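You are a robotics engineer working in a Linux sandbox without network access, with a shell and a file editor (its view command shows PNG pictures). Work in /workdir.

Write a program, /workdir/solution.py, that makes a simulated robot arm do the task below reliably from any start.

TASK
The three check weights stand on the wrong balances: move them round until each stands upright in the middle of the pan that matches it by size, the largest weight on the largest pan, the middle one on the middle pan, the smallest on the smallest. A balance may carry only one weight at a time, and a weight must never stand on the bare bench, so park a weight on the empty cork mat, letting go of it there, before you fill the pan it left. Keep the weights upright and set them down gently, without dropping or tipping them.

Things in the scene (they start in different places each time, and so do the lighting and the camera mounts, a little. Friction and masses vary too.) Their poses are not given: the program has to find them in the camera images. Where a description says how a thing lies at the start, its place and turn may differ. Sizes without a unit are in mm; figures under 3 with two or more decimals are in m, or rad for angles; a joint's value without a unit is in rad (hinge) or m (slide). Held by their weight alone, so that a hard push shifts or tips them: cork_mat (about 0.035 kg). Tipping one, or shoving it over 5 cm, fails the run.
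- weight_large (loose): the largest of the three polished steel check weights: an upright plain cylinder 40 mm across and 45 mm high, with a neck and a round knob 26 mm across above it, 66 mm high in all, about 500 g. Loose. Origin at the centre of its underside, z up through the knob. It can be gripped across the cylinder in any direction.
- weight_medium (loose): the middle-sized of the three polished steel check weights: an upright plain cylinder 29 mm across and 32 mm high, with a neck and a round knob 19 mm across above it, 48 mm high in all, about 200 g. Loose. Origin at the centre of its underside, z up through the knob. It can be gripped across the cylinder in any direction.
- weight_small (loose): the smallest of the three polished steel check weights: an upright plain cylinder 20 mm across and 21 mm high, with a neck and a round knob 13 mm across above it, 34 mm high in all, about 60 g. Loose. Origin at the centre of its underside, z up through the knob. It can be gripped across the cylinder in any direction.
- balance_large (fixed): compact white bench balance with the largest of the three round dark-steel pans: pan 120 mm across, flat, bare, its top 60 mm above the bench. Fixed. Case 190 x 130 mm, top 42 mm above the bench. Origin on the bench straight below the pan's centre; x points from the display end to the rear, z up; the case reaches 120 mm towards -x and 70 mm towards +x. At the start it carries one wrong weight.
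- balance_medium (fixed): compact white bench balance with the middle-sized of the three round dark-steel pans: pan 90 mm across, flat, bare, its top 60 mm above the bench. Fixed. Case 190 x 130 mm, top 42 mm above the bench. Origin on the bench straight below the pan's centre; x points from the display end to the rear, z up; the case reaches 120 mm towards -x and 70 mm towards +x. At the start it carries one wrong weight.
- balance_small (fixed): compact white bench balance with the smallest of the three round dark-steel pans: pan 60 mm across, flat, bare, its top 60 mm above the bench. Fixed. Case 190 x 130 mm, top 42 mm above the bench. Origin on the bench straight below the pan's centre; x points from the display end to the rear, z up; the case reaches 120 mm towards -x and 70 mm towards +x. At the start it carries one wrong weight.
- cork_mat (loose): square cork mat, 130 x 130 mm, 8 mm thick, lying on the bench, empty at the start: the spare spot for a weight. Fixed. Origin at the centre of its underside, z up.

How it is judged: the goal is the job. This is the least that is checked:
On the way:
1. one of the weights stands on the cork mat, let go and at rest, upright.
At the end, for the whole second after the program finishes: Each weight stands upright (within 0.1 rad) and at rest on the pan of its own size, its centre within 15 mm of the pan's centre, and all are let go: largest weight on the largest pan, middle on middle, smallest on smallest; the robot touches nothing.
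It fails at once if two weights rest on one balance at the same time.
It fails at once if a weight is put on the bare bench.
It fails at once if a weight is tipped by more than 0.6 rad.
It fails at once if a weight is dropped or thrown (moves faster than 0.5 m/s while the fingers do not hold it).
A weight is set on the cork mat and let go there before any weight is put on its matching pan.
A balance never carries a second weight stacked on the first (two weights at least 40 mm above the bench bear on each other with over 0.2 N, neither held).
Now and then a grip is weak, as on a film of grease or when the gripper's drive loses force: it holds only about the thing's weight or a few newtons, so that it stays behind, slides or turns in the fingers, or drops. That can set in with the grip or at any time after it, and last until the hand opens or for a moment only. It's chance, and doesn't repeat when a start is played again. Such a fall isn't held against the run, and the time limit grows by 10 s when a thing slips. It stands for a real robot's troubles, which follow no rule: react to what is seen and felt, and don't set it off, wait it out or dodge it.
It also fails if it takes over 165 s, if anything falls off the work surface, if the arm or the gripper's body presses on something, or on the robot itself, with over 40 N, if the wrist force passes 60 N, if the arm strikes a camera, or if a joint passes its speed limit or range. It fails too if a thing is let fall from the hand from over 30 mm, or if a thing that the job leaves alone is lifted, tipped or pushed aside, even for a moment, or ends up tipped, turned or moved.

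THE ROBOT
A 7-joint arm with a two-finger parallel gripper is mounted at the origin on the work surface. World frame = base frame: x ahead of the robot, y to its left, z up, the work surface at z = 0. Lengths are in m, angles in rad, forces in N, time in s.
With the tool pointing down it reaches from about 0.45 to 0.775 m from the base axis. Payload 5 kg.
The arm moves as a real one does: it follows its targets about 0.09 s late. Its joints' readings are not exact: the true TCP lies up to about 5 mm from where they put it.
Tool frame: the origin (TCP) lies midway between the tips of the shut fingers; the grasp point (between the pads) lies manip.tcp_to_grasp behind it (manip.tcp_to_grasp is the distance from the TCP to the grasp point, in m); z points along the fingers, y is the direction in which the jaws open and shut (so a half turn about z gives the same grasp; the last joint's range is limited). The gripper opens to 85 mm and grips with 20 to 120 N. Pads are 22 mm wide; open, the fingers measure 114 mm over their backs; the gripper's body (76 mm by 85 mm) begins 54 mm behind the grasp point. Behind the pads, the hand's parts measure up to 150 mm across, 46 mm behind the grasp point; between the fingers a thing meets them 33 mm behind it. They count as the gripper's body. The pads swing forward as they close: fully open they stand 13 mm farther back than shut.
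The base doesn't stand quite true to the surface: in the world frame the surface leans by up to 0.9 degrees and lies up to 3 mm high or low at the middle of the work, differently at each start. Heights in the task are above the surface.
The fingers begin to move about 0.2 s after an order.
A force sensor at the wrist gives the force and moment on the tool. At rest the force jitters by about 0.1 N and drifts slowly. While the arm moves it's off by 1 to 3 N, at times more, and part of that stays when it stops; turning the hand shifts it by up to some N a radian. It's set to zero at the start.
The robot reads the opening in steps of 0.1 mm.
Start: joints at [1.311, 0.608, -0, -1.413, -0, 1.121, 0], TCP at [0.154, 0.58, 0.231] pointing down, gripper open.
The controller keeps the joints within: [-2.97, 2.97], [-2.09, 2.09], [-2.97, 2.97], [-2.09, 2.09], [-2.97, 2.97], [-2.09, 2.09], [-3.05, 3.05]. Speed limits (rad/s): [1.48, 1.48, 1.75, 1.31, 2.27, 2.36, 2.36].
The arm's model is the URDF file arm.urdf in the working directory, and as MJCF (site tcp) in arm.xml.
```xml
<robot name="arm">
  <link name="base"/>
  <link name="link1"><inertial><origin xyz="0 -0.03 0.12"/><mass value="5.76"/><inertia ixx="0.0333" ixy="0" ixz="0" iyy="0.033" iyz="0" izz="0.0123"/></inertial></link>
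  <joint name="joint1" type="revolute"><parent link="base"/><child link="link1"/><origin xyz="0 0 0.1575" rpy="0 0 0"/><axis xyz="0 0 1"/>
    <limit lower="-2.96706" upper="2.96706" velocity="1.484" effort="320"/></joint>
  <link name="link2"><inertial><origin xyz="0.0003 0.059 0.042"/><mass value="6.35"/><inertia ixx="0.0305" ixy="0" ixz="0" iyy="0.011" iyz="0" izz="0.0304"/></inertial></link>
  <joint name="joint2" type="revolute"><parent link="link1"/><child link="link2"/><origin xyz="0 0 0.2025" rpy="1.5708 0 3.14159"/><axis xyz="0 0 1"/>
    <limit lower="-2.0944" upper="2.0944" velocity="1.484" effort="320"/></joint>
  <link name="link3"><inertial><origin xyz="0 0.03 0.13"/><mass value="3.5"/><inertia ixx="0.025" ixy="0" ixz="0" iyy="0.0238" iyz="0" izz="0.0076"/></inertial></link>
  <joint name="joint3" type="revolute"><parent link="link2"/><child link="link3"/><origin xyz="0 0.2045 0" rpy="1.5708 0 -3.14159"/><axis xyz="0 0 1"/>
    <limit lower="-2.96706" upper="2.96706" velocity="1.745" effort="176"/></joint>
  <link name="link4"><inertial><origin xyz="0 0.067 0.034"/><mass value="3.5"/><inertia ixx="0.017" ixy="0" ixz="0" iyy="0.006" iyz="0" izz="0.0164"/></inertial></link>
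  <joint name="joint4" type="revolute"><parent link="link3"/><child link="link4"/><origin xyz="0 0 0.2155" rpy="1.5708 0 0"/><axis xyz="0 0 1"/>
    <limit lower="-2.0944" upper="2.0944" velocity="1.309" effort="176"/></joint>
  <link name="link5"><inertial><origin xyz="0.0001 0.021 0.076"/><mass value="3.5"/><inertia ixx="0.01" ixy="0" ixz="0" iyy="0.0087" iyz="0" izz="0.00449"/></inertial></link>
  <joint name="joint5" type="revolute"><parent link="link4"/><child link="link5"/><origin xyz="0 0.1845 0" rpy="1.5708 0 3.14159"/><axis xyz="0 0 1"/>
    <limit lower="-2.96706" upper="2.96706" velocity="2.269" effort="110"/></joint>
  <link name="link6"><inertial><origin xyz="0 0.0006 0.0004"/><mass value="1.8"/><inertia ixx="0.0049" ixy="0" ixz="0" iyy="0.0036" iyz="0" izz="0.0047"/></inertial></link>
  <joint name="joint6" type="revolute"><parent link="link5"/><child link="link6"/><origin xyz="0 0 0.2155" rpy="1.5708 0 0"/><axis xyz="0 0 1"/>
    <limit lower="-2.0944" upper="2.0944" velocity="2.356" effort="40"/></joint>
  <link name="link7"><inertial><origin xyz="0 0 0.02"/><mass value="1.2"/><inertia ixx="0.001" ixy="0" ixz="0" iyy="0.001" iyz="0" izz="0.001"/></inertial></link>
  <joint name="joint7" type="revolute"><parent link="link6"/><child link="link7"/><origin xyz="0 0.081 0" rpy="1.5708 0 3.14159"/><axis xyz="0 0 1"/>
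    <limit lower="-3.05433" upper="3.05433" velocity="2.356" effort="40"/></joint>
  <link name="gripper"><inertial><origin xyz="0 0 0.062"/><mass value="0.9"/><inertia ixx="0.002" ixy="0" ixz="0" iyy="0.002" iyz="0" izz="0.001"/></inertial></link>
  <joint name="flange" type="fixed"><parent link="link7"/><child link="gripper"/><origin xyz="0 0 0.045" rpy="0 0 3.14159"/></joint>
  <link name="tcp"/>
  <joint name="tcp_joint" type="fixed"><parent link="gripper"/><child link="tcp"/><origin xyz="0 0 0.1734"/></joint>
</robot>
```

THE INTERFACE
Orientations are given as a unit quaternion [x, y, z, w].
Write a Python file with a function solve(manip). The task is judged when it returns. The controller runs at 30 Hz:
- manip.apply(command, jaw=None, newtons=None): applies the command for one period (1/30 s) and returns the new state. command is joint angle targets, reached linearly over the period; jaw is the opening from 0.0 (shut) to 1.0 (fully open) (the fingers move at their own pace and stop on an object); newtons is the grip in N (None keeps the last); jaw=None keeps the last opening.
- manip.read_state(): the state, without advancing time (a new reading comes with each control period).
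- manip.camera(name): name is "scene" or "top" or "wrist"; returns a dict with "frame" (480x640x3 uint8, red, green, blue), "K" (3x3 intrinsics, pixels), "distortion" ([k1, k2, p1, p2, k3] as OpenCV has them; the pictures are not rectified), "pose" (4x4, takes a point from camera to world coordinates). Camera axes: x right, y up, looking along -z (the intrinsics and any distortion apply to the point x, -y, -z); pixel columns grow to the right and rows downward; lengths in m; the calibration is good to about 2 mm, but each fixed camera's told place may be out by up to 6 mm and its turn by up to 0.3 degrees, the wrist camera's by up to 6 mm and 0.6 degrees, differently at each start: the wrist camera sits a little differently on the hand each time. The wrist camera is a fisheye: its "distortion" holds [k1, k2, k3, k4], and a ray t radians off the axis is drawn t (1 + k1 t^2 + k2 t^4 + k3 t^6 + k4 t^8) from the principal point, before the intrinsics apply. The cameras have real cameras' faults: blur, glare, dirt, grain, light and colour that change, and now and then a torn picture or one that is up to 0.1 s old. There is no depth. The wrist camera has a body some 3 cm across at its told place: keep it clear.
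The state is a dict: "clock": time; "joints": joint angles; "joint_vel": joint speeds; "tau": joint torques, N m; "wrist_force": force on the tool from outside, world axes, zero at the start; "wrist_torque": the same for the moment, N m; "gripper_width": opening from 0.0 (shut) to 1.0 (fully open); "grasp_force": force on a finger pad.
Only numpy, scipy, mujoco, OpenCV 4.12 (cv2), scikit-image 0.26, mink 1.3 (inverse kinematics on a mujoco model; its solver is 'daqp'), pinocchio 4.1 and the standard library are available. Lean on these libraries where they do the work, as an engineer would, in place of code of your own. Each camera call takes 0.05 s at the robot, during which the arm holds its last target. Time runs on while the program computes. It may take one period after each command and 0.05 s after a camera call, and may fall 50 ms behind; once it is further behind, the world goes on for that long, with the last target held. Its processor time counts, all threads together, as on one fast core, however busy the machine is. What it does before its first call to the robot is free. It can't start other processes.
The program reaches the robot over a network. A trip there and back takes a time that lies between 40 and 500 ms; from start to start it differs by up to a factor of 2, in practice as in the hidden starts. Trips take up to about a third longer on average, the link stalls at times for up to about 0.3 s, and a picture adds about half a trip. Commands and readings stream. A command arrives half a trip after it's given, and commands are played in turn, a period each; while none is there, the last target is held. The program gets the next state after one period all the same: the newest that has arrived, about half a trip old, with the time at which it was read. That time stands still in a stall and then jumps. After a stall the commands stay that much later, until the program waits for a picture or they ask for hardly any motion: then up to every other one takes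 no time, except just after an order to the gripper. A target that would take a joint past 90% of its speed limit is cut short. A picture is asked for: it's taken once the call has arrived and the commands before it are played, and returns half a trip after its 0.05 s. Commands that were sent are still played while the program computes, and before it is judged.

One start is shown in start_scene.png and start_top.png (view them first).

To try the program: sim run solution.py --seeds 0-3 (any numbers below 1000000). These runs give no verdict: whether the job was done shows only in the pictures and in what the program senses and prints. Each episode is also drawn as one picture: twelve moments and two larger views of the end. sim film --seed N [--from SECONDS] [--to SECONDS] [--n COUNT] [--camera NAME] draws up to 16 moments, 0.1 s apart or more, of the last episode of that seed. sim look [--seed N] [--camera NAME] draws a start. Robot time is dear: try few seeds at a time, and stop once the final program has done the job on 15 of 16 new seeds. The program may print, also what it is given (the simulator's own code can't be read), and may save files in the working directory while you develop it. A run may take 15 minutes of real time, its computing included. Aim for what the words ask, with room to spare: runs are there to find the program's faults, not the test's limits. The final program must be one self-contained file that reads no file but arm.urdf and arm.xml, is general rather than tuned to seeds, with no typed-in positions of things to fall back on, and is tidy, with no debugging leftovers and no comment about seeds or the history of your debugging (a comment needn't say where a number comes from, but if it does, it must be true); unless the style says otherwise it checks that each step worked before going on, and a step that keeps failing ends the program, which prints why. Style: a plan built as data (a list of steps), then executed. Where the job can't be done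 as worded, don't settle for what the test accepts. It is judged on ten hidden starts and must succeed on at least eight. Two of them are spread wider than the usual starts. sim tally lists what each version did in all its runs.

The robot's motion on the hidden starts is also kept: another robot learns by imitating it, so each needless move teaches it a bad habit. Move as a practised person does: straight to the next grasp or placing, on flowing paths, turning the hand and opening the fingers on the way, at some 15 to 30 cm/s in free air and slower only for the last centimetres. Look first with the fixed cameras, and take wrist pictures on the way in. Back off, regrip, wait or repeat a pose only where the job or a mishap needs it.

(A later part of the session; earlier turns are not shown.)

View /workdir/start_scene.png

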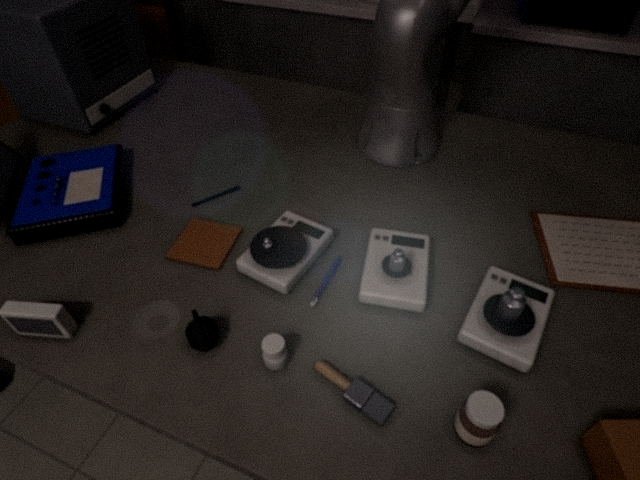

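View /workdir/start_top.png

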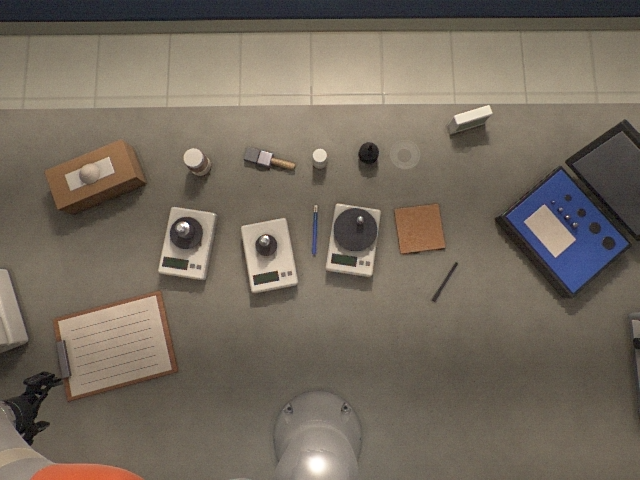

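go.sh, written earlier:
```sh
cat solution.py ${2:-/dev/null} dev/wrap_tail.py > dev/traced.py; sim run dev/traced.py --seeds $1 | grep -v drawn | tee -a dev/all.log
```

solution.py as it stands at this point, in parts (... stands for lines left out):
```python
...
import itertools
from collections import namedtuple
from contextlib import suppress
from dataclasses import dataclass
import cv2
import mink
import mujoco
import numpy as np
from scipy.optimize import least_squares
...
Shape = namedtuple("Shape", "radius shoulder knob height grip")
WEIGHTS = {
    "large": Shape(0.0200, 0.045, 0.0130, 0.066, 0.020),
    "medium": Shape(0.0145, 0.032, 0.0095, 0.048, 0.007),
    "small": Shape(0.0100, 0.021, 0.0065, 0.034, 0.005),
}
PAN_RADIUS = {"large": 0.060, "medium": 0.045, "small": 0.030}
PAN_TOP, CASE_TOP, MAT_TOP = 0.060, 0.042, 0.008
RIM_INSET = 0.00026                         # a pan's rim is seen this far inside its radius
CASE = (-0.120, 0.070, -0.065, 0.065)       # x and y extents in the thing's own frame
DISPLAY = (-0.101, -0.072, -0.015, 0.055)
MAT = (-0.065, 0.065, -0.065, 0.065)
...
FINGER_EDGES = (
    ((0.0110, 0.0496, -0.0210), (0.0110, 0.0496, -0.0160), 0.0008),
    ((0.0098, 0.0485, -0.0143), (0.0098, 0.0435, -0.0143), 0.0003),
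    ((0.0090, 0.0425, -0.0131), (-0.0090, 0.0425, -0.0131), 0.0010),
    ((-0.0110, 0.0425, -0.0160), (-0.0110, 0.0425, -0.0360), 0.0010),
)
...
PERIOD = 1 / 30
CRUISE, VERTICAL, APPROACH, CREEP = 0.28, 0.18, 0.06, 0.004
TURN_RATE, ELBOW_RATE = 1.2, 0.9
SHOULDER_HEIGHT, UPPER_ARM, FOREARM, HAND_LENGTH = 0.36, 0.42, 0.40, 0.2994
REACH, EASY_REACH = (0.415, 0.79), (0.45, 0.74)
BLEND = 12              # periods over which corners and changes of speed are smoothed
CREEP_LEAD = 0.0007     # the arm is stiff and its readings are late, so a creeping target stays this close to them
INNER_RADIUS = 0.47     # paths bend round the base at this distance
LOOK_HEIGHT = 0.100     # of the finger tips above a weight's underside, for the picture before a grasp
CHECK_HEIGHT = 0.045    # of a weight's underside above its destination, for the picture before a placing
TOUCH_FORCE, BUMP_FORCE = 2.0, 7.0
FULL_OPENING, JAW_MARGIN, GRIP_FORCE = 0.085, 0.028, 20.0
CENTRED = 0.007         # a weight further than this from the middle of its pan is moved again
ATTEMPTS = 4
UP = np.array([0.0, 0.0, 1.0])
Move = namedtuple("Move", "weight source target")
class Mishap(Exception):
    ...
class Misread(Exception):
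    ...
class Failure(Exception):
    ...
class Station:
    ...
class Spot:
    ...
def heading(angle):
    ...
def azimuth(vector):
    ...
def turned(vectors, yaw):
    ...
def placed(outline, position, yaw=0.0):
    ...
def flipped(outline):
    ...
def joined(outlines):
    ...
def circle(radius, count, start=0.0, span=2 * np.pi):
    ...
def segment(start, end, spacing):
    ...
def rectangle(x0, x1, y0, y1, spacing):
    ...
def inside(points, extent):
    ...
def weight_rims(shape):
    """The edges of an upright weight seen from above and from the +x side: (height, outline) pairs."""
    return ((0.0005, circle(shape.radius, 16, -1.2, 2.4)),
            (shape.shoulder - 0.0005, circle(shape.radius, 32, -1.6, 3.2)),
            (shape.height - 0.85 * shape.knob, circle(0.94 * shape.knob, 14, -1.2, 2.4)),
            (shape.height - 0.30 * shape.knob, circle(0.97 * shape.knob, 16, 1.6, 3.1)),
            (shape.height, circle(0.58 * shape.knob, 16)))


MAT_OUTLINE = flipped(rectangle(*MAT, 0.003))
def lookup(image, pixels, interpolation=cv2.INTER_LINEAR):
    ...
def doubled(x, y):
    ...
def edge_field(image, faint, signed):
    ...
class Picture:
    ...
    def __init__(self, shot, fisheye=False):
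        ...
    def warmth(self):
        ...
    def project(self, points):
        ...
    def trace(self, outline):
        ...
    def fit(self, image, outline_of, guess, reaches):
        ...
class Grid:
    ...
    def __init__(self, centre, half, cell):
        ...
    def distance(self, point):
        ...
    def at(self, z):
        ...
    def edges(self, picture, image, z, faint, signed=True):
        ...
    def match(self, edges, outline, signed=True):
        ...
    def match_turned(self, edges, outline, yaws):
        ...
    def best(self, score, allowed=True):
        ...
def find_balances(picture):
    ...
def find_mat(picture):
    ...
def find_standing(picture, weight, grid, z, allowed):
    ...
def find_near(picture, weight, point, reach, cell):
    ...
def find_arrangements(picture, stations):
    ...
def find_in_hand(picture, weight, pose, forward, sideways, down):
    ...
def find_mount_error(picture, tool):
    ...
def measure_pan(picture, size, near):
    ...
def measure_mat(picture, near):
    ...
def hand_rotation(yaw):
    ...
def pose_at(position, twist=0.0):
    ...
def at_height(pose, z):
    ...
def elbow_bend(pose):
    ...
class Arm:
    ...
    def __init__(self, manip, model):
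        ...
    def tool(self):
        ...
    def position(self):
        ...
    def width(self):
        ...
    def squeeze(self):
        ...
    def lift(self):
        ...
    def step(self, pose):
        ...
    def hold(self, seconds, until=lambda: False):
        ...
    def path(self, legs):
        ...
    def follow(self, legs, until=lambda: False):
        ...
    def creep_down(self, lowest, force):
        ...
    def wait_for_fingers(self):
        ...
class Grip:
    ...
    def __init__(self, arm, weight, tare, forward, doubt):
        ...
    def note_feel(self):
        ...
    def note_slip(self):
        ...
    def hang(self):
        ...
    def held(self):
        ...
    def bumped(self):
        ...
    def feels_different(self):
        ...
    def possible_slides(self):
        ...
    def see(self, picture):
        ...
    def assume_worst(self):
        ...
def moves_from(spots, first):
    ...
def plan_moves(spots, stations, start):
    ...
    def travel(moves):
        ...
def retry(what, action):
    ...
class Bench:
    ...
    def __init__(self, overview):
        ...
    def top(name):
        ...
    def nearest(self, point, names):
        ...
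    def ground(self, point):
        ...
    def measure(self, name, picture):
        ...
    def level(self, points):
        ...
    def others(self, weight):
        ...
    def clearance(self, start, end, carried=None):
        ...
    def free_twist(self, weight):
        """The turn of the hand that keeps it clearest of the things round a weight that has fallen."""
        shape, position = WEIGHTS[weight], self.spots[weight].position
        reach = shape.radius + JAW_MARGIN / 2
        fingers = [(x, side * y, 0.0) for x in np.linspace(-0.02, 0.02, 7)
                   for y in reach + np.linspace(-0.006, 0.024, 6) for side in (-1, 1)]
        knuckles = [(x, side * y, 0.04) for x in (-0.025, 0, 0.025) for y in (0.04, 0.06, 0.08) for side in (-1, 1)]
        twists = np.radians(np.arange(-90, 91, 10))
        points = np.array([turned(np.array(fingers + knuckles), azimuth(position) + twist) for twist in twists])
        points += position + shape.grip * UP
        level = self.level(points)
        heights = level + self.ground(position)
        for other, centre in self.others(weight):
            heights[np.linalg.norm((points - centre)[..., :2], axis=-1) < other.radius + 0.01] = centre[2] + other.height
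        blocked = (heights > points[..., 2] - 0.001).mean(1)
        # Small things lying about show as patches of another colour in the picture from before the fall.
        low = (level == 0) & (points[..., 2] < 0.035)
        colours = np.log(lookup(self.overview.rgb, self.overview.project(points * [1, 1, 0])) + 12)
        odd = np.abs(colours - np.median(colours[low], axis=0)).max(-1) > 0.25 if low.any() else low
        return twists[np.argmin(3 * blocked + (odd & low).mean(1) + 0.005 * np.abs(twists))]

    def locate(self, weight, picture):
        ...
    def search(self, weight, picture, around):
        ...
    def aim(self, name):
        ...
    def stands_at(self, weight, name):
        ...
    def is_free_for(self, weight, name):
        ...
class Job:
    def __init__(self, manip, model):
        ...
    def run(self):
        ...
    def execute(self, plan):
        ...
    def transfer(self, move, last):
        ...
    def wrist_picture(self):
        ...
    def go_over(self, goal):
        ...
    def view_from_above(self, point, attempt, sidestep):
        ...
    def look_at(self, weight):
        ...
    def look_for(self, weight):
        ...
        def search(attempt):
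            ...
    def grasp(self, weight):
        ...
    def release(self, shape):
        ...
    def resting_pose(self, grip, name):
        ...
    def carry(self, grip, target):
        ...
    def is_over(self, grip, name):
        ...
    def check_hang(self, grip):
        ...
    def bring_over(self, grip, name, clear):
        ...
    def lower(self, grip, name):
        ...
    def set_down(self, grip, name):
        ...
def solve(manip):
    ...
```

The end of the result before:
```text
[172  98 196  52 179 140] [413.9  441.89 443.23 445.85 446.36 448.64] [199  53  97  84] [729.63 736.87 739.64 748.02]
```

```bash
cd /workdir; bash dev/go.sh 172,84,48,211
```

```text
seed 172: ran (39.17 s, 0.5 s of it while the program computed)
  peaks (forces smoothed over 0.04 s; joint_speed as a share of its limit): {'wrist_N': 17.32, 'joint_speed': 0.64}
  printed:
    dev/data/r_20451_5164.pkl
      . locate small large [554.03 362.05  58.92] off [-18.9   5.6]
      . find_in_hand small 0.51 [0.2 0.2 0. ]
      . find_in_hand small 0.46 [ 0.2 -0.2 -1. ]
      . creep_down True at -0.62 mm, t=9.4
    Done moving the small weight to the mat.
      . locate large medium [ 553.23 -119.69   61.31] off [3.5 3.5]
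      . find_in_hand large 0.72 [ 0.2 -1.   0. ]
      . find_in_hand large 0.49 [ 0.2 -0.2 -0.7]
      . creep_down True at +0.33 mm, t=18.0
    Done moving the large weight to the large pan.
      . locate medium small [ 517.7 -343.9   62.8] off [-1.4  3.5]
      . find_in_hand medium 0.53 [-0.4  0.2  0. ]
      . find_in_hand medium 0.53 [-0.4 -0.6 -0.1]
      . creep_down True at +0.05 mm, t=27.1
    Done moving the medium weight to the medium pan.
      . locate small mat [435.88 109.78   6.59] off [24.33  6.95]
      . find_in_hand small 0.49 [-0.1 -1.   0. ]
      . find_in_hand small 0.49 [-0.1 -0.2  1.4]
      . creep_down True at -0.41 mm, t=36.3
      . locate small small [ 519.19 -347.34   62.77] off [0. 0.]
    Done moving the small weight to the small pan.
seed 84: ran (39.44 s, 0.68 s of it while the program computed)
  peaks (forces smoothed over 0.04 s; joint_speed as a share of its limit): {'wrist_N': 13.45, 'joint_speed': 0.6}
  printed:
    dev/data/r_20451_5166.pkl
      . locate medium small [ 521.73 -117.29   63.97] off [-3.5 -3.5]
      . find_in_hand medium 0.70 [-0.4  0.2  0. ]
      . find_in_hand medium 0.66 [-0.4  0.2  0.8]
      . creep_down True at +0.17 mm, t=10.9
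    Done moving the medium weight to the mat.
      . locate small large [534.47 113.49  64.01] off [  4.2 -16.8]
      . find_in_hand small 0.71 [-0.1  0.2  0. ]
      . find_in_hand small 0.53 [-0.1  0.2  0.2]
      . creep_down True at -0.81 mm, t=18.7
    Done moving the small weight to the small pan.
      . locate large medium [ 568.05 -349.89   62.94] off [-7.  -0.7]
      . find_in_hand large 0.77 [-0.4  0.8  0. ]
      . find_in_hand large 0.74 [-0.4 -0.2  0.5]
      . creep_down True at +0.50 mm, t=26.6
    Done moving the large weight to the large pan.
      . locate medium mat [570.53 426.7   14.92] off [1.4 0. ]
      . find_in_hand medium 0.70 [-1.   0.8  0. ]
      . find_in_hand medium 0.72 [-1.  -0.2 -0.1]
      . creep_down True at +0.79 mm, t=36.6
      . locate medium medium [ 574.31 -349.89   62.99] off [-0.7 -0.7]
    Done moving the medium weight to the medium pan.
seed 48: ran (39.57 s, 0.57 s of it while the program computed)
  peaks (forces smoothed over 0.04 s; joint_speed as a share of its limit): {'wrist_N': 10.52, 'joint_speed': 0.51}
  printed:
    dev/data/r_20451_5168.pkl
      . locate medium small [ 569.62 -108.81   60.6 ] off [0.7 0. ]
      . find_in_hand medium 0.68 [-1.  -0.4  0. ]
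      . find_in_hand medium 0.60 [-1.  -0.2  0.2]
      . creep_down True at +0.09 mm, t=10.7
    Done moving the medium weight to the mat.
      . locate small large [567.02 380.06  56.6 ] off [16.8 21. ]
      . find_in_hand small 0.72 [-1.3  0.2  0. ]
      . find_in_hand small 0.57 [-1.3  0.2  0.5]
      . creep_down True at -0.07 mm, t=19.1
    Done moving the small weight to the small pan.
      . locate large medium [ 538.3  -349.68   62.85] off [-3.5  8.4]
      . find_in_hand large 0.74 [-0.7 -0.4  0. ]
      . find_in_hand large 0.62 [-0.7 -0.2  0.2]
      . creep_down True at +0.19 mm, t=28.0
    Done moving the large weight to the large pan.
      . locate medium mat [689.08 188.23   6.6 ] off [2.1 0.7]
      . find_in_hand medium 0.62 [-1.9  0.2  0. ]
      . find_in_hand medium 0.59 [-1.9 -0.2 -0.4]
      . creep_down True at +0.71 mm, t=36.7
      . locate medium medium [ 542.45 -358.8    62.7 ] off [ 0.7 -0.7]
    Done moving the medium weight to the medium pan.
seed 211: ran (41.36 s, 0.57 s of it while the program computed)
  peaks (forces smoothed over 0.04 s; joint_speed as a share of its limit): {'wrist_N': 15.15, 'joint_speed': 0.5}
  printed:
    dev/data/r_20451_5173.pkl
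    The weight below the hand is the medium one; planning again.
      . locate medium small [ 533.84 -109.95   59.51] off [-0.7 -4.2]
      . find_in_hand medium 0.71 [-1.   0.2  0. ]
      . find_in_hand medium 0.71 [-1.  -0.2 -0.4]
      . creep_down True at -0.53 mm, t=11.8
    Done moving the medium weight to the mat.
      . locate small large [ 563.6  -380.17   59.28] off [ 16.8 -15.4]
      . find_in_hand small 0.61 [-0.1  0.2  0. ]
      . find_in_hand small 0.48 [-0.1 -0.6  1.1]
      . creep_down True at +0.49 mm, t=21.0
    Done moving the small weight to the small pan.
      . locate large medium [519.52 131.37  61.64] off [7. 7.]
      . find_in_hand large 0.76 [-0.4  0.2  0. ]
      . find_in_hand large 0.77 [-0.4 -0.2  0.2]
      . creep_down True at -0.14 mm, t=29.1
    Done moving the large weight to the large pan.
      . locate medium mat [525.18 333.61  11.  ] off [0. 0.]
      . find_in_hand medium 0.72 [-0.1 -0.4  0. ]
      . find_in_hand medium 0.55 [-0.1  0.2  0.5]
      . creep_down True at -0.34 mm, t=38.5
      . locate medium medium [513.3  124.36  61.86] off [0.7 0. ]
    Done moving the medium weight to the medium pan.
4 run
```

```bash
cd /workdir; ls -t pics | head -4; cp pics/film_*_48.png dev/o2.png; awk 'length>120{print FILENAME": "FNR}' solution.py; wc -l solution.py; sed -n '1,/^class Job/p' solution.py | sed -n '1,90p;245,640p'
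```

View /workdir/dev/o2.png

```text
film_35_211.png
film_35_172.png
film_35_84.png
film_35_48.png
solution.py: 683
949 solution.py
"""Move three check weights onto the balances that match them, using a cork mat as the spare spot.

The top camera gives the layout, from which a list of moves is planned and then carried out. On the
way in to each grasp the wrist camera measures the pan and the weight; on the way in to each placing
it checks how the weight sits in the fingers. The last millimetres of a placing go by feel.

Units are m, s, rad and N. A pose of the hand is [x, y, z, yaw], the fingers pointing down.
"""
import itertools
from collections import namedtuple
from contextlib import suppress
from dataclasses import dataclass

import cv2
import mink
import mujoco
import numpy as np
from scipy.optimize import least_squares

# The things. "knob" is the knob's radius; "grip" is the height of the finger tips above a held weight's underside.
Shape = namedtuple("Shape", "radius shoulder knob height grip")
WEIGHTS = {
    "large": Shape(0.0200, 0.045, 0.0130, 0.066, 0.020),
    "medium": Shape(0.0145, 0.032, 0.0095, 0.048, 0.007),
    "small": Shape(0.0100, 0.021, 0.0065, 0.034, 0.005),
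}
PAN_RADIUS = {"large": 0.060, "medium": 0.045, "small": 0.030}
PAN_TOP, CASE_TOP, MAT_TOP = 0.060, 0.042, 0.008
RIM_INSET = 0.00026                         # a pan's rim is seen this far inside its radius
CASE = (-0.120, 0.070, -0.065, 0.065)       # x and y extents in the thing's own frame
DISPLAY = (-0.101, -0.072, -0.015, 0.055)
MAT = (-0.065, 0.065, -0.065, 0.065)

# Visible edges of an open finger pad with its rounded corners, in the tool frame, and their point spacing.
FINGER_EDGES = (
    ((0.0110, 0.0496, -0.0210), (0.0110, 0.0496, -0.0160), 0.0008),
    ((0.0098, 0.0485, -0.0143), (0.0098, 0.0435, -0.0143), 0.0003),
    ((0.0090, 0.0425, -0.0131), (-0.0090, 0.0425, -0.0131), 0.0010),
    ((-0.0110, 0.0425, -0.0160), (-0.0110, 0.0425, -0.0360), 0.0010),
)

# Motion.
PERIOD = 1 / 30
CRUISE, VERTICAL, APPROACH, CREEP = 0.28, 0.18, 0.06, 0.004
TURN_RATE, ELBOW_RATE = 1.2, 0.9
SHOULDER_HEIGHT, UPPER_ARM, FOREARM, HAND_LENGTH = 0.36, 0.42, 0.40, 0.2994
REACH, EASY_REACH = (0.415, 0.79), (0.45, 0.74)
BLEND = 12              # periods over which corners and changes of speed are smoothed
CREEP_LEAD = 0.0007     # the arm is stiff and its readings are late, so a creeping target stays this close to them
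INNER_RADIUS = 0.47     # paths bend round the base at this distance
LOOK_HEIGHT = 0.100     # of the finger tips above a weight's underside, for the picture before a grasp
CHECK_HEIGHT = 0.045    # of a weight's underside above its destination, for the picture before a placing
TOUCH_FORCE, BUMP_FORCE = 2.0, 7.0
FULL_OPENING, JAW_MARGIN, GRIP_FORCE = 0.085, 0.028, 20.0
CENTRED = 0.007         # a weight further than this from the middle of its pan is moved again
ATTEMPTS = 4

UP = np.array([0.0, 0.0, 1.0])
Move = namedtuple("Move", "weight source target")


class Mishap(Exception):
    """A step went wrong and may be tried again."""


class Misread(Exception):
    """A pan carries the other of the two wrong weights, which is the exception's argument."""


class Failure(Exception):
    """The job can't go on."""


@dataclass
class Station:
    """A pan or the mat: the centre of its top face, its turn, and whether it has been measured from close by."""
    centre: np.ndarray
    yaw: float
    measured: bool = False


@dataclass
class Spot:
    """Where a weight stands: the station's name (None if it has fallen elsewhere) and the centre of its underside."""
    station: str | None
    position: np.ndarray


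# ---------------------------------------------------------------- outlines
# An outline is an array [points, tangents]; it runs anticlockwise round its darker side.
        return np.linalg.norm(self.xy - point[:2], axis=2)

    def at(self, z):
        return np.dstack([self.xy, np.full(self.xy.shape[:2], z)])

    def edges(self, picture, image, z, faint, signed=True):
        return edge_field(lookup(image, picture.project(self.at(z))), faint, signed)

    def match(self, edges, outline, signed=True):
        """For each cell, how well the edges agree with the outline put there, from -1 to 1."""
        points, tangents = outline
        cells = np.round(points[:, :2] / self.cell).astype(int)
        m = np.abs(cells).max()
        nx, ny = tangents[:, 1], -tangents[:, 0]
        votes = np.c_[nx, ny] if signed else doubled(nx, ny)
        kernel = np.zeros((2 * m + 1, 2 * m + 1, 2), np.float32)
        np.add.at(kernel, tuple((cells + m).T), votes / len(cells))
        return cv2.matchTemplate(cv2.copyMakeBorder(edges, m, m, m, m, cv2.BORDER_CONSTANT), kernel, cv2.TM_CCORR)

    def match_turned(self, edges, outline, yaws):
        """For each cell, the best agreement over the yaws, and that yaw."""
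        scores = np.array([self.match(edges, turned(outline, yaw)) for yaw in yaws])
        return scores.max(0), yaws[scores.argmax(0)]

    def best(self, score, allowed=True):
        """The highest allowed score and its cell."""
        score = np.where(allowed, score, -1.0)
        cell = np.unravel_index(score.argmax(), score.shape)
        return float(score[cell]), cell


# ---------------------------------------------------------------- finding things

def find_balances(picture):
    """Find cases by their rim and display, then tell them apart by their pans."""
    grid = Grid((0.5, 0.0), (0.36, 0.72), 0.006)
    outline = joined([flipped(rectangle(*CASE, 0.008)), rectangle(*DISPLAY, 0.003)])
    score, yaws = grid.match_turned(grid.edges(picture, picture.log, CASE_TOP, 0.05), outline,
                                    np.radians(np.arange(-180, 180, 7.5)))
    candidates, free = [], np.ones(score.shape, bool)
    for _ in range(6):
        case_score, cell = grid.best(score, free)
        free &= grid.distance(grid.xy[cell]) > 0.12
        patch = Grid(grid.xy[cell], 0.08, 0.002)
        edges = patch.edges(picture, picture.log, PAN_TOP, 0.04)
        options = {}
        for size, radius in PAN_RADIUS.items():
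            pan_score, at = patch.best(patch.match(edges, circle(radius, 90)), patch.distance(patch.centre) < 0.010)
            options[size] = (2 * case_score + pan_score) / 3, Station(np.r_[patch.xy[at], PAN_TOP], yaws[cell])
        candidates.append(options)
    choices = ({size: options[size] for size, options in zip(PAN_RADIUS, trio)}
               for trio in itertools.permutations(candidates, 3))
    best = max(choices, key=lambda choice: sum(score for score, _ in choice.values()))
    if min(score for score, _ in best.values()) < 0.42:
        raise Mishap("the three balances are not all to be seen")
    return {size: station for size, (_, station) in best.items()}


def find_mat(picture):
    grid = Grid((0.5, 0.0), (0.36, 0.72), 0.006)
    warmth = picture.warmth()
    score, yaws = grid.match_turned(grid.edges(picture, warmth, MAT_TOP, 0.05), MAT_OUTLINE,
                                    np.radians(np.arange(0, 90, 6)))
    best, cell = grid.best(score)
    if best < 0.5:
        raise Mishap("the cork mat is not to be seen")
    return Station(np.r_[grid.xy[cell], MAT_TOP], yaws[cell])


def find_standing(picture, weight, grid, z, allowed):
    """The best allowed cell for an upright weight standing at height z: (fit, position)."""
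    shape = WEIGHTS[weight]
    facing = azimuth(picture.pose[:2, 3] - grid.centre)
    rims = [*weight_rims(shape), (shape.shoulder - 0.0005, circle(shape.radius, 20, 1.6, 3.1))]
    faint = 0.025 if picture.fisheye else 0.05
    scores = [grid.match(grid.edges(picture, picture.log, z + height, faint, signed=False),
                         turned(rim, facing), signed=False) for height, rim in rims]
    # Any round corner fits some of the rims; a weight also has its knob in the right place.
    overall = np.average(scores, axis=0, weights=[rim.shape[1] for _, rim in rims])
    fit, cell = grid.best(np.minimum(overall, 0.15 + (scores[3] + scores[4] + scores[5]) / 3), allowed)
    return fit, np.r_[grid.xy[cell], z]


def find_near(picture, weight, point, reach, cell):
    grid = Grid(point, reach + WEIGHTS[weight].radius + 3 * cell, cell)
    return find_standing(picture, weight, grid, point[2], grid.distance(point) <= reach)


def find_arrangements(picture, stations):
    """The two ways in which every pan can carry a wrong weight, each {weight: Spot}, the better fit first."""
    sizes, arrangements = list(WEIGHTS), []
    for shift in (1, 2):
        total, spots = 0.0, {}
        for weight, pan in zip(sizes, sizes[shift:] + sizes[:shift]):
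            reach = PAN_RADIUS[pan] - WEIGHTS[weight].radius
            fit, position = find_near(picture, weight, stations[pan].centre, reach, 0.0015)
            total, spots[weight] = total + fit, Spot(pan, position)
        arrangements.append((total, spots))
    return [spots for _, spots in sorted(arrangements, key=lambda entry: -entry[0])]


def find_in_hand(picture, weight, pose, forward, sideways, down):
    """Which of the given shifts from its intended place in the hand a weight has: (fit, [forward, sideways, down])."""
    shape = WEIGHTS[weight]
    outline = placed(joined(placed(rim, height * UP) for height, rim in weight_rims(shape)),
                     pose[:3] - shape.grip * UP, pose[3])
    shifts = np.array(list(itertools.product(forward, sideways, down)))
    pixels = picture.project(outline[0] + turned(shifts * [1, 1, -1], pose[3])[:, None])
    normals = picture.trace(outline)[1]
    edges = lookup(edge_field(picture.log, 0.015, signed=False), pixels)
    fits = (edges * doubled(normals[:, 1], normals[:, 0])).sum(2).mean(1)
    return fits.max(), shifts[fits.argmax()]


def find_mount_error(picture, tool):
    """The wrist camera's error of place in the tool frame, from where it shows the open finger tips."""
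    rotation, origin = tool[:3, :3], tool[:3, 3]
    finger = joined(segment(*edge) for edge in FINGER_EDGES)
    fingers = placed(joined([finger, flipped(finger * [1, -1, 1])]) @ rotation.T, origin)
    steps = np.arange(-0.010, 0.0101, 0.001)
    shifts = np.array(list(itertools.product(steps, steps, steps[::2]))) @ rotation.T
    pixels = picture.project(fingers[0, ::3] + shifts[:, None])
    across = 2 * picture.trace(fingers[:, ::3])[1]
    contrast = np.tanh((lookup(picture.log, pixels + across) - lookup(picture.log, pixels - across)) / 0.15)
    fits = [picture.fit(picture.grey, lambda shift: placed(fingers, shift), guess, (3, 2))
            for guess in shifts[np.argsort(-contrast.mean(1))[:4]]]
    shift, support = max(fits, key=lambda fit: fit[1])
    if support < 0.5:
        raise Mishap("the finger tips are not to be seen in the wrist picture")
    return rotation.T @ shift


def measure_pan(picture, size, near):
    """A pan from a wrist picture; its height follows from how large it looks."""
    rim = circle(PAN_RADIUS[size] - RIM_INSET, 120)
    grid = Grid(near.centre, PAN_RADIUS[size] + 0.045, 0.002)
    fits = []
    for z in near.centre[2] + np.array([0.0, 0.009, -0.009]):
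        score = grid.match(grid.edges(picture, picture.log, z, 0.1), rim)
        _, cell = grid.best(score, grid.distance(near.centre) < 0.04)
        fits.append(picture.fit(picture.grey, lambda p: placed(rim, p), [*grid.xy[cell], z], (5, 3, 2)))
        if fits[-1][1] > 0.8:
            break
    centre, support = max(fits, key=lambda fit: fit[1])
    if support < 0.62 or abs(centre[2] - PAN_TOP) > 0.02:
        raise Mishap(f"the {size} pan is not clear in the wrist picture")
    return Station(centre, near.yaw, measured=True)


def measure_mat(picture, near):
    """The mat from a wrist picture, in which the hand may hide part of it."""
    warmth, grid = picture.warmth(), Grid(near.centre, 0.125, 0.003)
    guesses = []
    for z in near.centre[2] + np.arange(-0.012, 0.0121, 0.006):
        score, yaws = grid.match_turned(grid.edges(picture, warmth, z, 0.08), MAT_OUTLINE,
                                        near.yaw + np.radians(np.arange(-5, 5.1, 2.5)))
        best, cell = grid.best(score, grid.distance(near.centre) < 0.03)
        guesses.append((best, [*grid.xy[cell], z, yaws[cell]]))
    params, support = picture.fit(picture.rgb[..., 0] - picture.rgb[..., 2],
                                  lambda p: placed(MAT_OUTLINE, p[:3], p[3]), max(guesses)[1], (9, 6, 4, 2))
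    if support < 0.55 or abs(params[2] - MAT_TOP) > 0.02:
        raise Mishap("the cork mat is not clear in the wrist picture")
    return Station(params[:3], params[3], measured=True)


# ---------------------------------------------------------------- the arm

def hand_rotation(yaw):
    return turned(np.diag([1.0, -1.0, -1.0]), yaw).T


def pose_at(position, twist=0.0):
    """The hand at a position, with the last joint `twist` away from the middle of its range."""
    return np.r_[position, azimuth(position) + twist]


def at_height(pose, z):
    return np.r_[pose[:2], z, pose[3]]


def elbow_bend(pose):
    wrist = pose[:3] + (HAND_LENGTH - SHOULDER_HEIGHT) * UP
    return np.arccos(min((wrist @ wrist - UPPER_ARM ** 2 - FOREARM ** 2) / (2 * UPPER_ARM * FOREARM), 1.0))


class Arm:
    """Streams smooth paths of the hand and keeps the latest readings."""

    def __init__(self, manip, model):
        self.manip, self.state = manip, manip.read_state()
        self.target, self.sensed = mink.Configuration(model), mink.Configuration(model)
        self.target.update(self.state["joints"])
        self.hand_task = mink.FrameTask("tcp", "site", position_cost=1.0, orientation_cost=0.5)
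        self.elbow_task = mink.PostureTask(model, cost=[0, 0, 0.05, 0, 0, 0, 0])
        self.elbow_task.set_target(np.zeros(model.nq))
        tool = self.tool()
        self.pose = np.r_[tool[:3, 3], azimuth(tool[:3, 0])]
        self.opening = FULL_OPENING

    def tool(self):
        self.sensed.update(self.state["joints"])
        return self.sensed.get_transform_frame_to_world("tcp", "site").as_matrix()

    @property
    def position(self):
        return self.tool()[:3, 3]

    @property
    def width(self):
        return self.state["gripper_width"] * FULL_OPENING

    @property
    def squeeze(self):
        return self.state["grasp_force"]

    @property
    def lift(self):
        return self.state["wrist_force"][2]

    def step(self, pose):
        rotation = mink.SO3.from_matrix(hand_rotation(pose[3]))
        self.hand_task.set_target(mink.SE3.from_rotation_and_translation(rotation, pose[:3]))
        for _ in range(2):
            change = mink.solve_ik(self.target, [self.hand_task, self.elbow_task], 1.0, "daqp", damping=1e-5)
            self.target.integrate_inplace(change, 1.0)
        self.pose = np.array(pose)
        self.state = self.manip.apply(self.target.q, jaw=self.opening / FULL_OPENING, newtons=GRIP_FORCE)

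    def hold(self, seconds, until=lambda: False):
        """Keep the pose; True as soon as the condition is met."""
        for _ in range(round(seconds / PERIOD)):
            self.step(self.pose)
            if until():
                return True
        return False

    def path(self, legs):
        """Poses, one a period, along legs of (goal, speed), with the corners rounded."""
        poses, times = [self.pose], [0.0]
        for goal, speed in legs:
            line = np.linspace(poses[-1], goal, 21)
            radius = np.linalg.norm(line[:, :2], axis=1)
            line[:, :2] *= np.maximum(min(INNER_RADIUS, radius[0], radius[-1]) / radius, 1)[:, None]
            for pose in line[1:]:
                change = pose - poses[-1]
                times.append(times[-1] + max(np.linalg.norm(change[:3]) / speed, abs(change[3]) / TURN_RATE,
                                             abs(elbow_bend(pose) - elbow_bend(poses[-1])) / ELBOW_RATE))
                poses.append(pose)
        clock = np.arange(1 - BLEND, times[-1] / PERIOD + BLEND) * PERIOD
        window = np.hanning(BLEND + 2)[1:-1]
        return np.column_stack([np.convolve(np.interp(clock, times, column), window / window.sum(), "valid")
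                                for column in np.transpose(poses)])[1:]

    def follow(self, legs, until=lambda: False):
        """Move along the legs; if the condition is met on the way, brake and return True."""
        path = self.path(legs)
        for index, pose in enumerate(path):
            self.step(pose)
            if until():
                for ahead in np.cumsum([0.75, 0.5, 0.25]):
                    self.step(np.array([np.interp(index + ahead, range(len(path)), column) for column in path.T]))
                return True
        return False

    def creep_down(self, lowest, force):
        """Sink until the upward force passes `force`, then ease off; False if it never does above `lowest`."""
        for _ in range(round(30 / PERIOD)):
            sensed = self.position[2]
            if self.lift > force:
                self.step(at_height(self.pose, sensed))
                return True
            if sensed < lowest:
                break
            room = CREEP_LEAD - (sensed - self.pose[2])
            self.step(at_height(self.pose, self.pose[2] - np.clip(room, 0, CREEP * PERIOD)))
        return False

    def wait_for_fingers(self):
        """Keep the pose until the fingers have come to rest."""
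        width, since = self.width, self.state["clock"]
        for _ in range(round(2 / PERIOD)):
            self.step(self.pose)
            if abs(self.width - width) > 0.0003:
                width, since = self.width, self.state["clock"]
            elif self.state["clock"] > since + 0.12:
                return


class Grip:
    """A weight in the fingers: what is felt of it, and how it was last seen to sit."""

    def __init__(self, arm, weight, tare, forward, doubt):
        self.arm, self.weight, self.shape = arm, weight, WEIGHTS[weight]
        self.tare = tare            # upward wrist force with the hand empty
        self.forward = forward      # of the weight's axis from the middle of the pads
        self.doubt = doubt          # how much lower than believed its underside may be
        self.slide = 0.0
        self.slipped = False
        self.note_feel()

    def note_feel(self):
        self.width, self.squeeze = self.arm.width, self.arm.squeeze

    def note_slip(self):
        self.slipped, self.doubt = True, max(self.doubt, 0.005)

    @property
    def hang(self):
        """How far the weight's underside is below the finger tips."""
        return self.shape.grip + self.slide

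    def held(self):
        return self.arm.width > 1.4 * self.shape.knob and self.arm.squeeze > 0

    def bumped(self):
        return self.arm.lift > self.tare + BUMP_FORCE

    def feels_different(self):
        return (abs(self.arm.width - self.width) > 0.0004
                or abs(self.arm.squeeze - self.squeeze) > max(0.18 * self.squeeze, 1.0))

    def possible_slides(self):
        """The least and the most that the weight can have slid, given the part that the fingers are on."""
        off_cylinder = self.shape.shoulder - self.shape.grip
        if self.arm.width > self.shape.radius + self.shape.knob:
            return 0.0, off_cylinder
        return off_cylinder, self.shape.height - self.shape.grip

    def see(self, picture):
        """Measure how far the weight has slid down the pads; False if the picture doesn't show it."""
        least, most = self.possible_slides()
        fit, shift = find_in_hand(picture, self.weight, self.arm.pose, [self.forward],
                                  (-0.0006, -0.0002, 0.0002), np.arange(least - 0.004, most + 0.003, 0.0003))
        if fit < 0.33:
            return False
        self.slide = max(shift[2] - 0.0006, 0.0)
        if self.slide > 0.002:
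            self.note_slip()
        return True

    def assume_worst(self):
        least, most = self.possible_slides()
        self.slide, self.doubt, self.slipped = least, most - least + 0.003, True


# ---------------------------------------------------------------- the plan

def moves_from(spots, first):
    """Park the weight `first`, then keep filling the pan that has just been left."""
    moves = [Move(first, spots[first].station, "mat")]
    while (free := moves[-1].source) != first:
        moves.append(Move(free, spots[free].station, free))
    return moves + [Move(first, "mat", first)]


def plan_moves(spots, stations, start):
    """The list of moves with the least travel."""
    def travel(moves):
        stops = [start] + [stations[name].centre for move in moves for name in (move.source, move.target)]
        return np.linalg.norm(np.diff(stops, axis=0), axis=1).sum()
    return min((moves_from(spots, first) for first in spots), key=travel)


def retry(what, action):
    """Call action(attempt) until it gets through without a mishap."""
    for attempt in range(ATTEMPTS):
        try:
            return action(attempt)
        except Mishap as mishap:
            print(f"While {what}: {mishap}.")
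    raise Failure(f"{what} failed {ATTEMPTS} times")


# ---------------------------------------------------------------- the bench

class Bench:
    """What is known of the scene, starting from one picture of the top camera."""

    def __init__(self, overview):
        self.overview = overview
        self.stations = {**find_balances(overview), "mat": find_mat(overview)}
        self.spots, self.alternative = find_arrangements(overview, self.stations)

    @staticmethod
    def top(name):
        return MAT_TOP if name == "mat" else PAN_TOP

    def nearest(self, point, names):
        return min(names, key=lambda name: np.linalg.norm(self.stations[name].centre[:2] - point[:2]))

    def ground(self, point):
        """The height of the bench near a point, going by the nearest measured station."""
        measured = [name for name, station in self.stations.items() if station.measured]
        if not measured:
            return 0.0
        name = self.nearest(point, measured)
```

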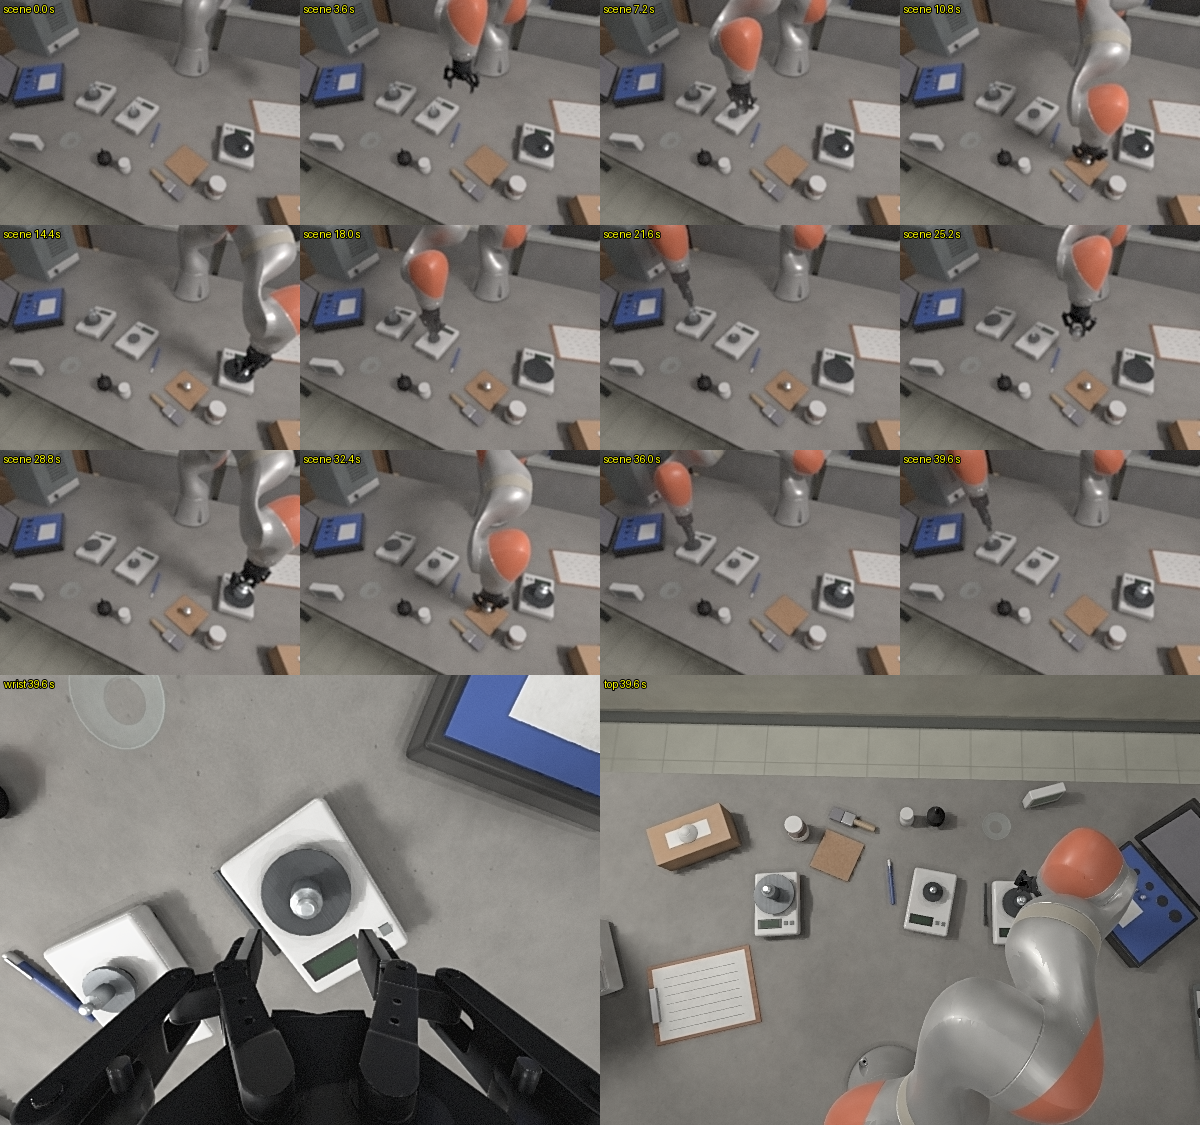

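```bash
cd /workdir; python3 - <<'E'
s=open('solution.py').read()
def rep(a,b):
    global s
    assert s.count(a)==1,a
    s=s.replace(a,b)
rep('''    # Any round corner fits some of the rims; a weight also has its knob in the right place.
''','''    # Any round corner fits the rims that face the camera; a weight also shows its top and its far side.
''')
rep('''    fit, cell = grid.best(np.minimum(overall, 0.15 + (scores[3] + scores[4] + scores[5]) / 3), allowed)
''','''    top_and_far_side = np.mean(scores[3:], axis=0)
    fit, cell = grid.best(np.minimum(overall, top_and_far_side + 0.15), allowed)
''')
rep('''            heights[np.linalg.norm((points - centre)[..., :2], axis=-1) < other.radius + 0.01] = centre[2] + other.height
''','''            near = np.linalg.norm((points - centre)[..., :2], axis=-1) < other.radius + 0.01
            heights[near] = centre[2] + other.height
''')
rep('''MAT = (-0.065, 0.065, -0.065, 0.065)
''','''MAT = (-0.065, 0.065, -0.065, 0.065)
SURVEYED = (0.5, 0.0), (0.36, 0.72)         # centre and half size of an area that covers the arm's reach ahead
''')
s=s.replace("Grid((0.5, 0.0), (0.36, 0.72), 0.006)","Grid(*SURVEYED, 0.006)")
rep('''    """The best allowed cell for an upright''','''    """The best allowed cell for an upright''')
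rep('''def find_near(picture, weight, point, reach, cell):
''','''def find_near(picture, weight, point, reach, cell):
    """The best place for an upright weight within reach of a point on a surface: (fit, position)."""
''')
rep('''    """The edges of an upright weight seen from above and from the +x side: (height, outline) pairs."""''',
'''    """An upright weight's edges, seen from above its +x side, as (height, outline) pairs.

    They are the near side of the base, of the shoulder and of the knob, the knob's far side, and its flat top.
    """''')
open('solution.py','w').write(s)
E
awk 'length>120{print FILENAME": "FNR}' solution.py; grep -n "seed\|debug\|PUSH" solution.py; sim run solution.py --seeds 1000-1007
```

```text
seed 1000: ran (39.38 s, 0.28 s of it while the program computed)
  peaks (forces smoothed over 0.04 s; joint_speed as a share of its limit): {'wrist_N': 10.94, 'joint_speed': 0.5}
  printed:
    Done moving the small weight to the mat.
    Done moving the large weight to the large pan.
    Done moving the medium weight to the medium pan.
    Done moving the small weight to the small pan.
seed 1001: ran (51.02 s, 0.77 s of it while the program computed)
  peaks (forces smoothed over 0.04 s; joint_speed as a share of its limit): {'wrist_N': 16.31, 'joint_speed': 0.48}
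  printed:
    The large weight is slipping.
    While moving the large weight to the mat: it is not yet in its place.
    Done moving the large weight to the mat.
    Done moving the medium weight to the medium pan.
    The small weight is slipping.
    While moving the small weight to the small pan: it is not yet in its place.
    Done moving the small weight to the small pan.
    Done moving the large weight to the large pan.
seed 1002: ran (40.88 s, 0.54 s of it while the program computed)
  peaks (forces smoothed over 0.04 s; joint_speed as a share of its limit): {'wrist_N': 12.61, 'joint_speed': 0.53}
  printed:
    Done moving the small weight to the mat.
    Done moving the large weight to the large pan.
    The medium weight is slipping.
    While moving the medium weight to the medium pan: it is not yet in its place.
    Done moving the medium weight to the medium pan.
    Done moving the small weight to the small pan.
seed 1003: ran (43.9 s, 0.53 s of it while the program computed)
  peaks (forces smoothed over 0.04 s; joint_speed as a share of its limit): {'wrist_N': 16.26, 'joint_speed': 0.58}
  printed:
    Done moving the medium weight to the mat.
    Done moving the small weight to the small pan.
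    Done moving the large weight to the large pan.
    The medium weight is slipping.
    The medium weight is slipping.
    While moving the medium weight to the medium pan: it is not yet in its place.
    Done moving the medium weight to the medium pan.
seed 1004: ran (41.06 s, 0.6 s of it while the program computed)
  peaks (forces smoothed over 0.04 s; joint_speed as a share of its limit): {'wrist_N': 14.32, 'joint_speed': 0.44}
  printed:
    Done moving the medium weight to the mat.
    Done moving the small weight to the small pan.
    Done moving the large weight to the large pan.
    Done moving the medium weight to the medium pan.
seed 1005: ran (41.38 s, 0.84 s of it while the program computed)
  peaks (forces smoothed over 0.04 s; joint_speed as a share of its limit): {'wrist_N': 49.31, 'joint_speed': 0.56}
  printed:
    The weight below the hand is the small one; planning again.
    Done moving the small weight to the mat.
    Done moving the large weight to the large pan.
    Done moving the medium weight to the medium pan.
    Done moving the small weight to the small pan.
seed 1006: ran (40.76 s, 0.37 s of it while the program computed)
  peaks (forces smoothed over 0.04 s; joint_speed as a share of its limit): {'wrist_N': 12.75, 'joint_speed': 0.55}
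  printed:
    Done moving the medium weight to the mat.
    Done moving the small weight to the small pan.
    Done moving the large weight to the large pan.
    Done moving the medium weight to the medium pan.
seed 1007: ran (38.6 s, 0.42 s of it while the program computed)
  peaks (forces smoothed over 0.04 s; joint_speed as a share of its limit): {'wrist_N': 13.48, 'joint_speed': 0.41}
  printed:
    Done moving the large weight to the mat.
    Done moving the medium weight to the medium pan.
    Done moving the small weight to the small pan.
    Done moving the large weight to the large pan.
seed 1000 drawn, picture: /workdir/pics/film_43_1000.png
seed 1001 drawn, picture: /workdir/pics/film_43_1001.png
seed 1002 drawn, picture: /workdir/pics/film_43_1002.png
seed 1003 drawn, picture: /workdir/pics/film_43_1003.png
seed 1004 drawn, picture: /workdir/pics/film_43_1004.png
seed 1005 drawn, picture: /workdir/pics/film_43_1005.png
seed 1006 drawn, picture: /workdir/pics/film_43_1006.png
seed 1007 drawn, picture: /workdir/pics/film_43_1007.png
8 run
```

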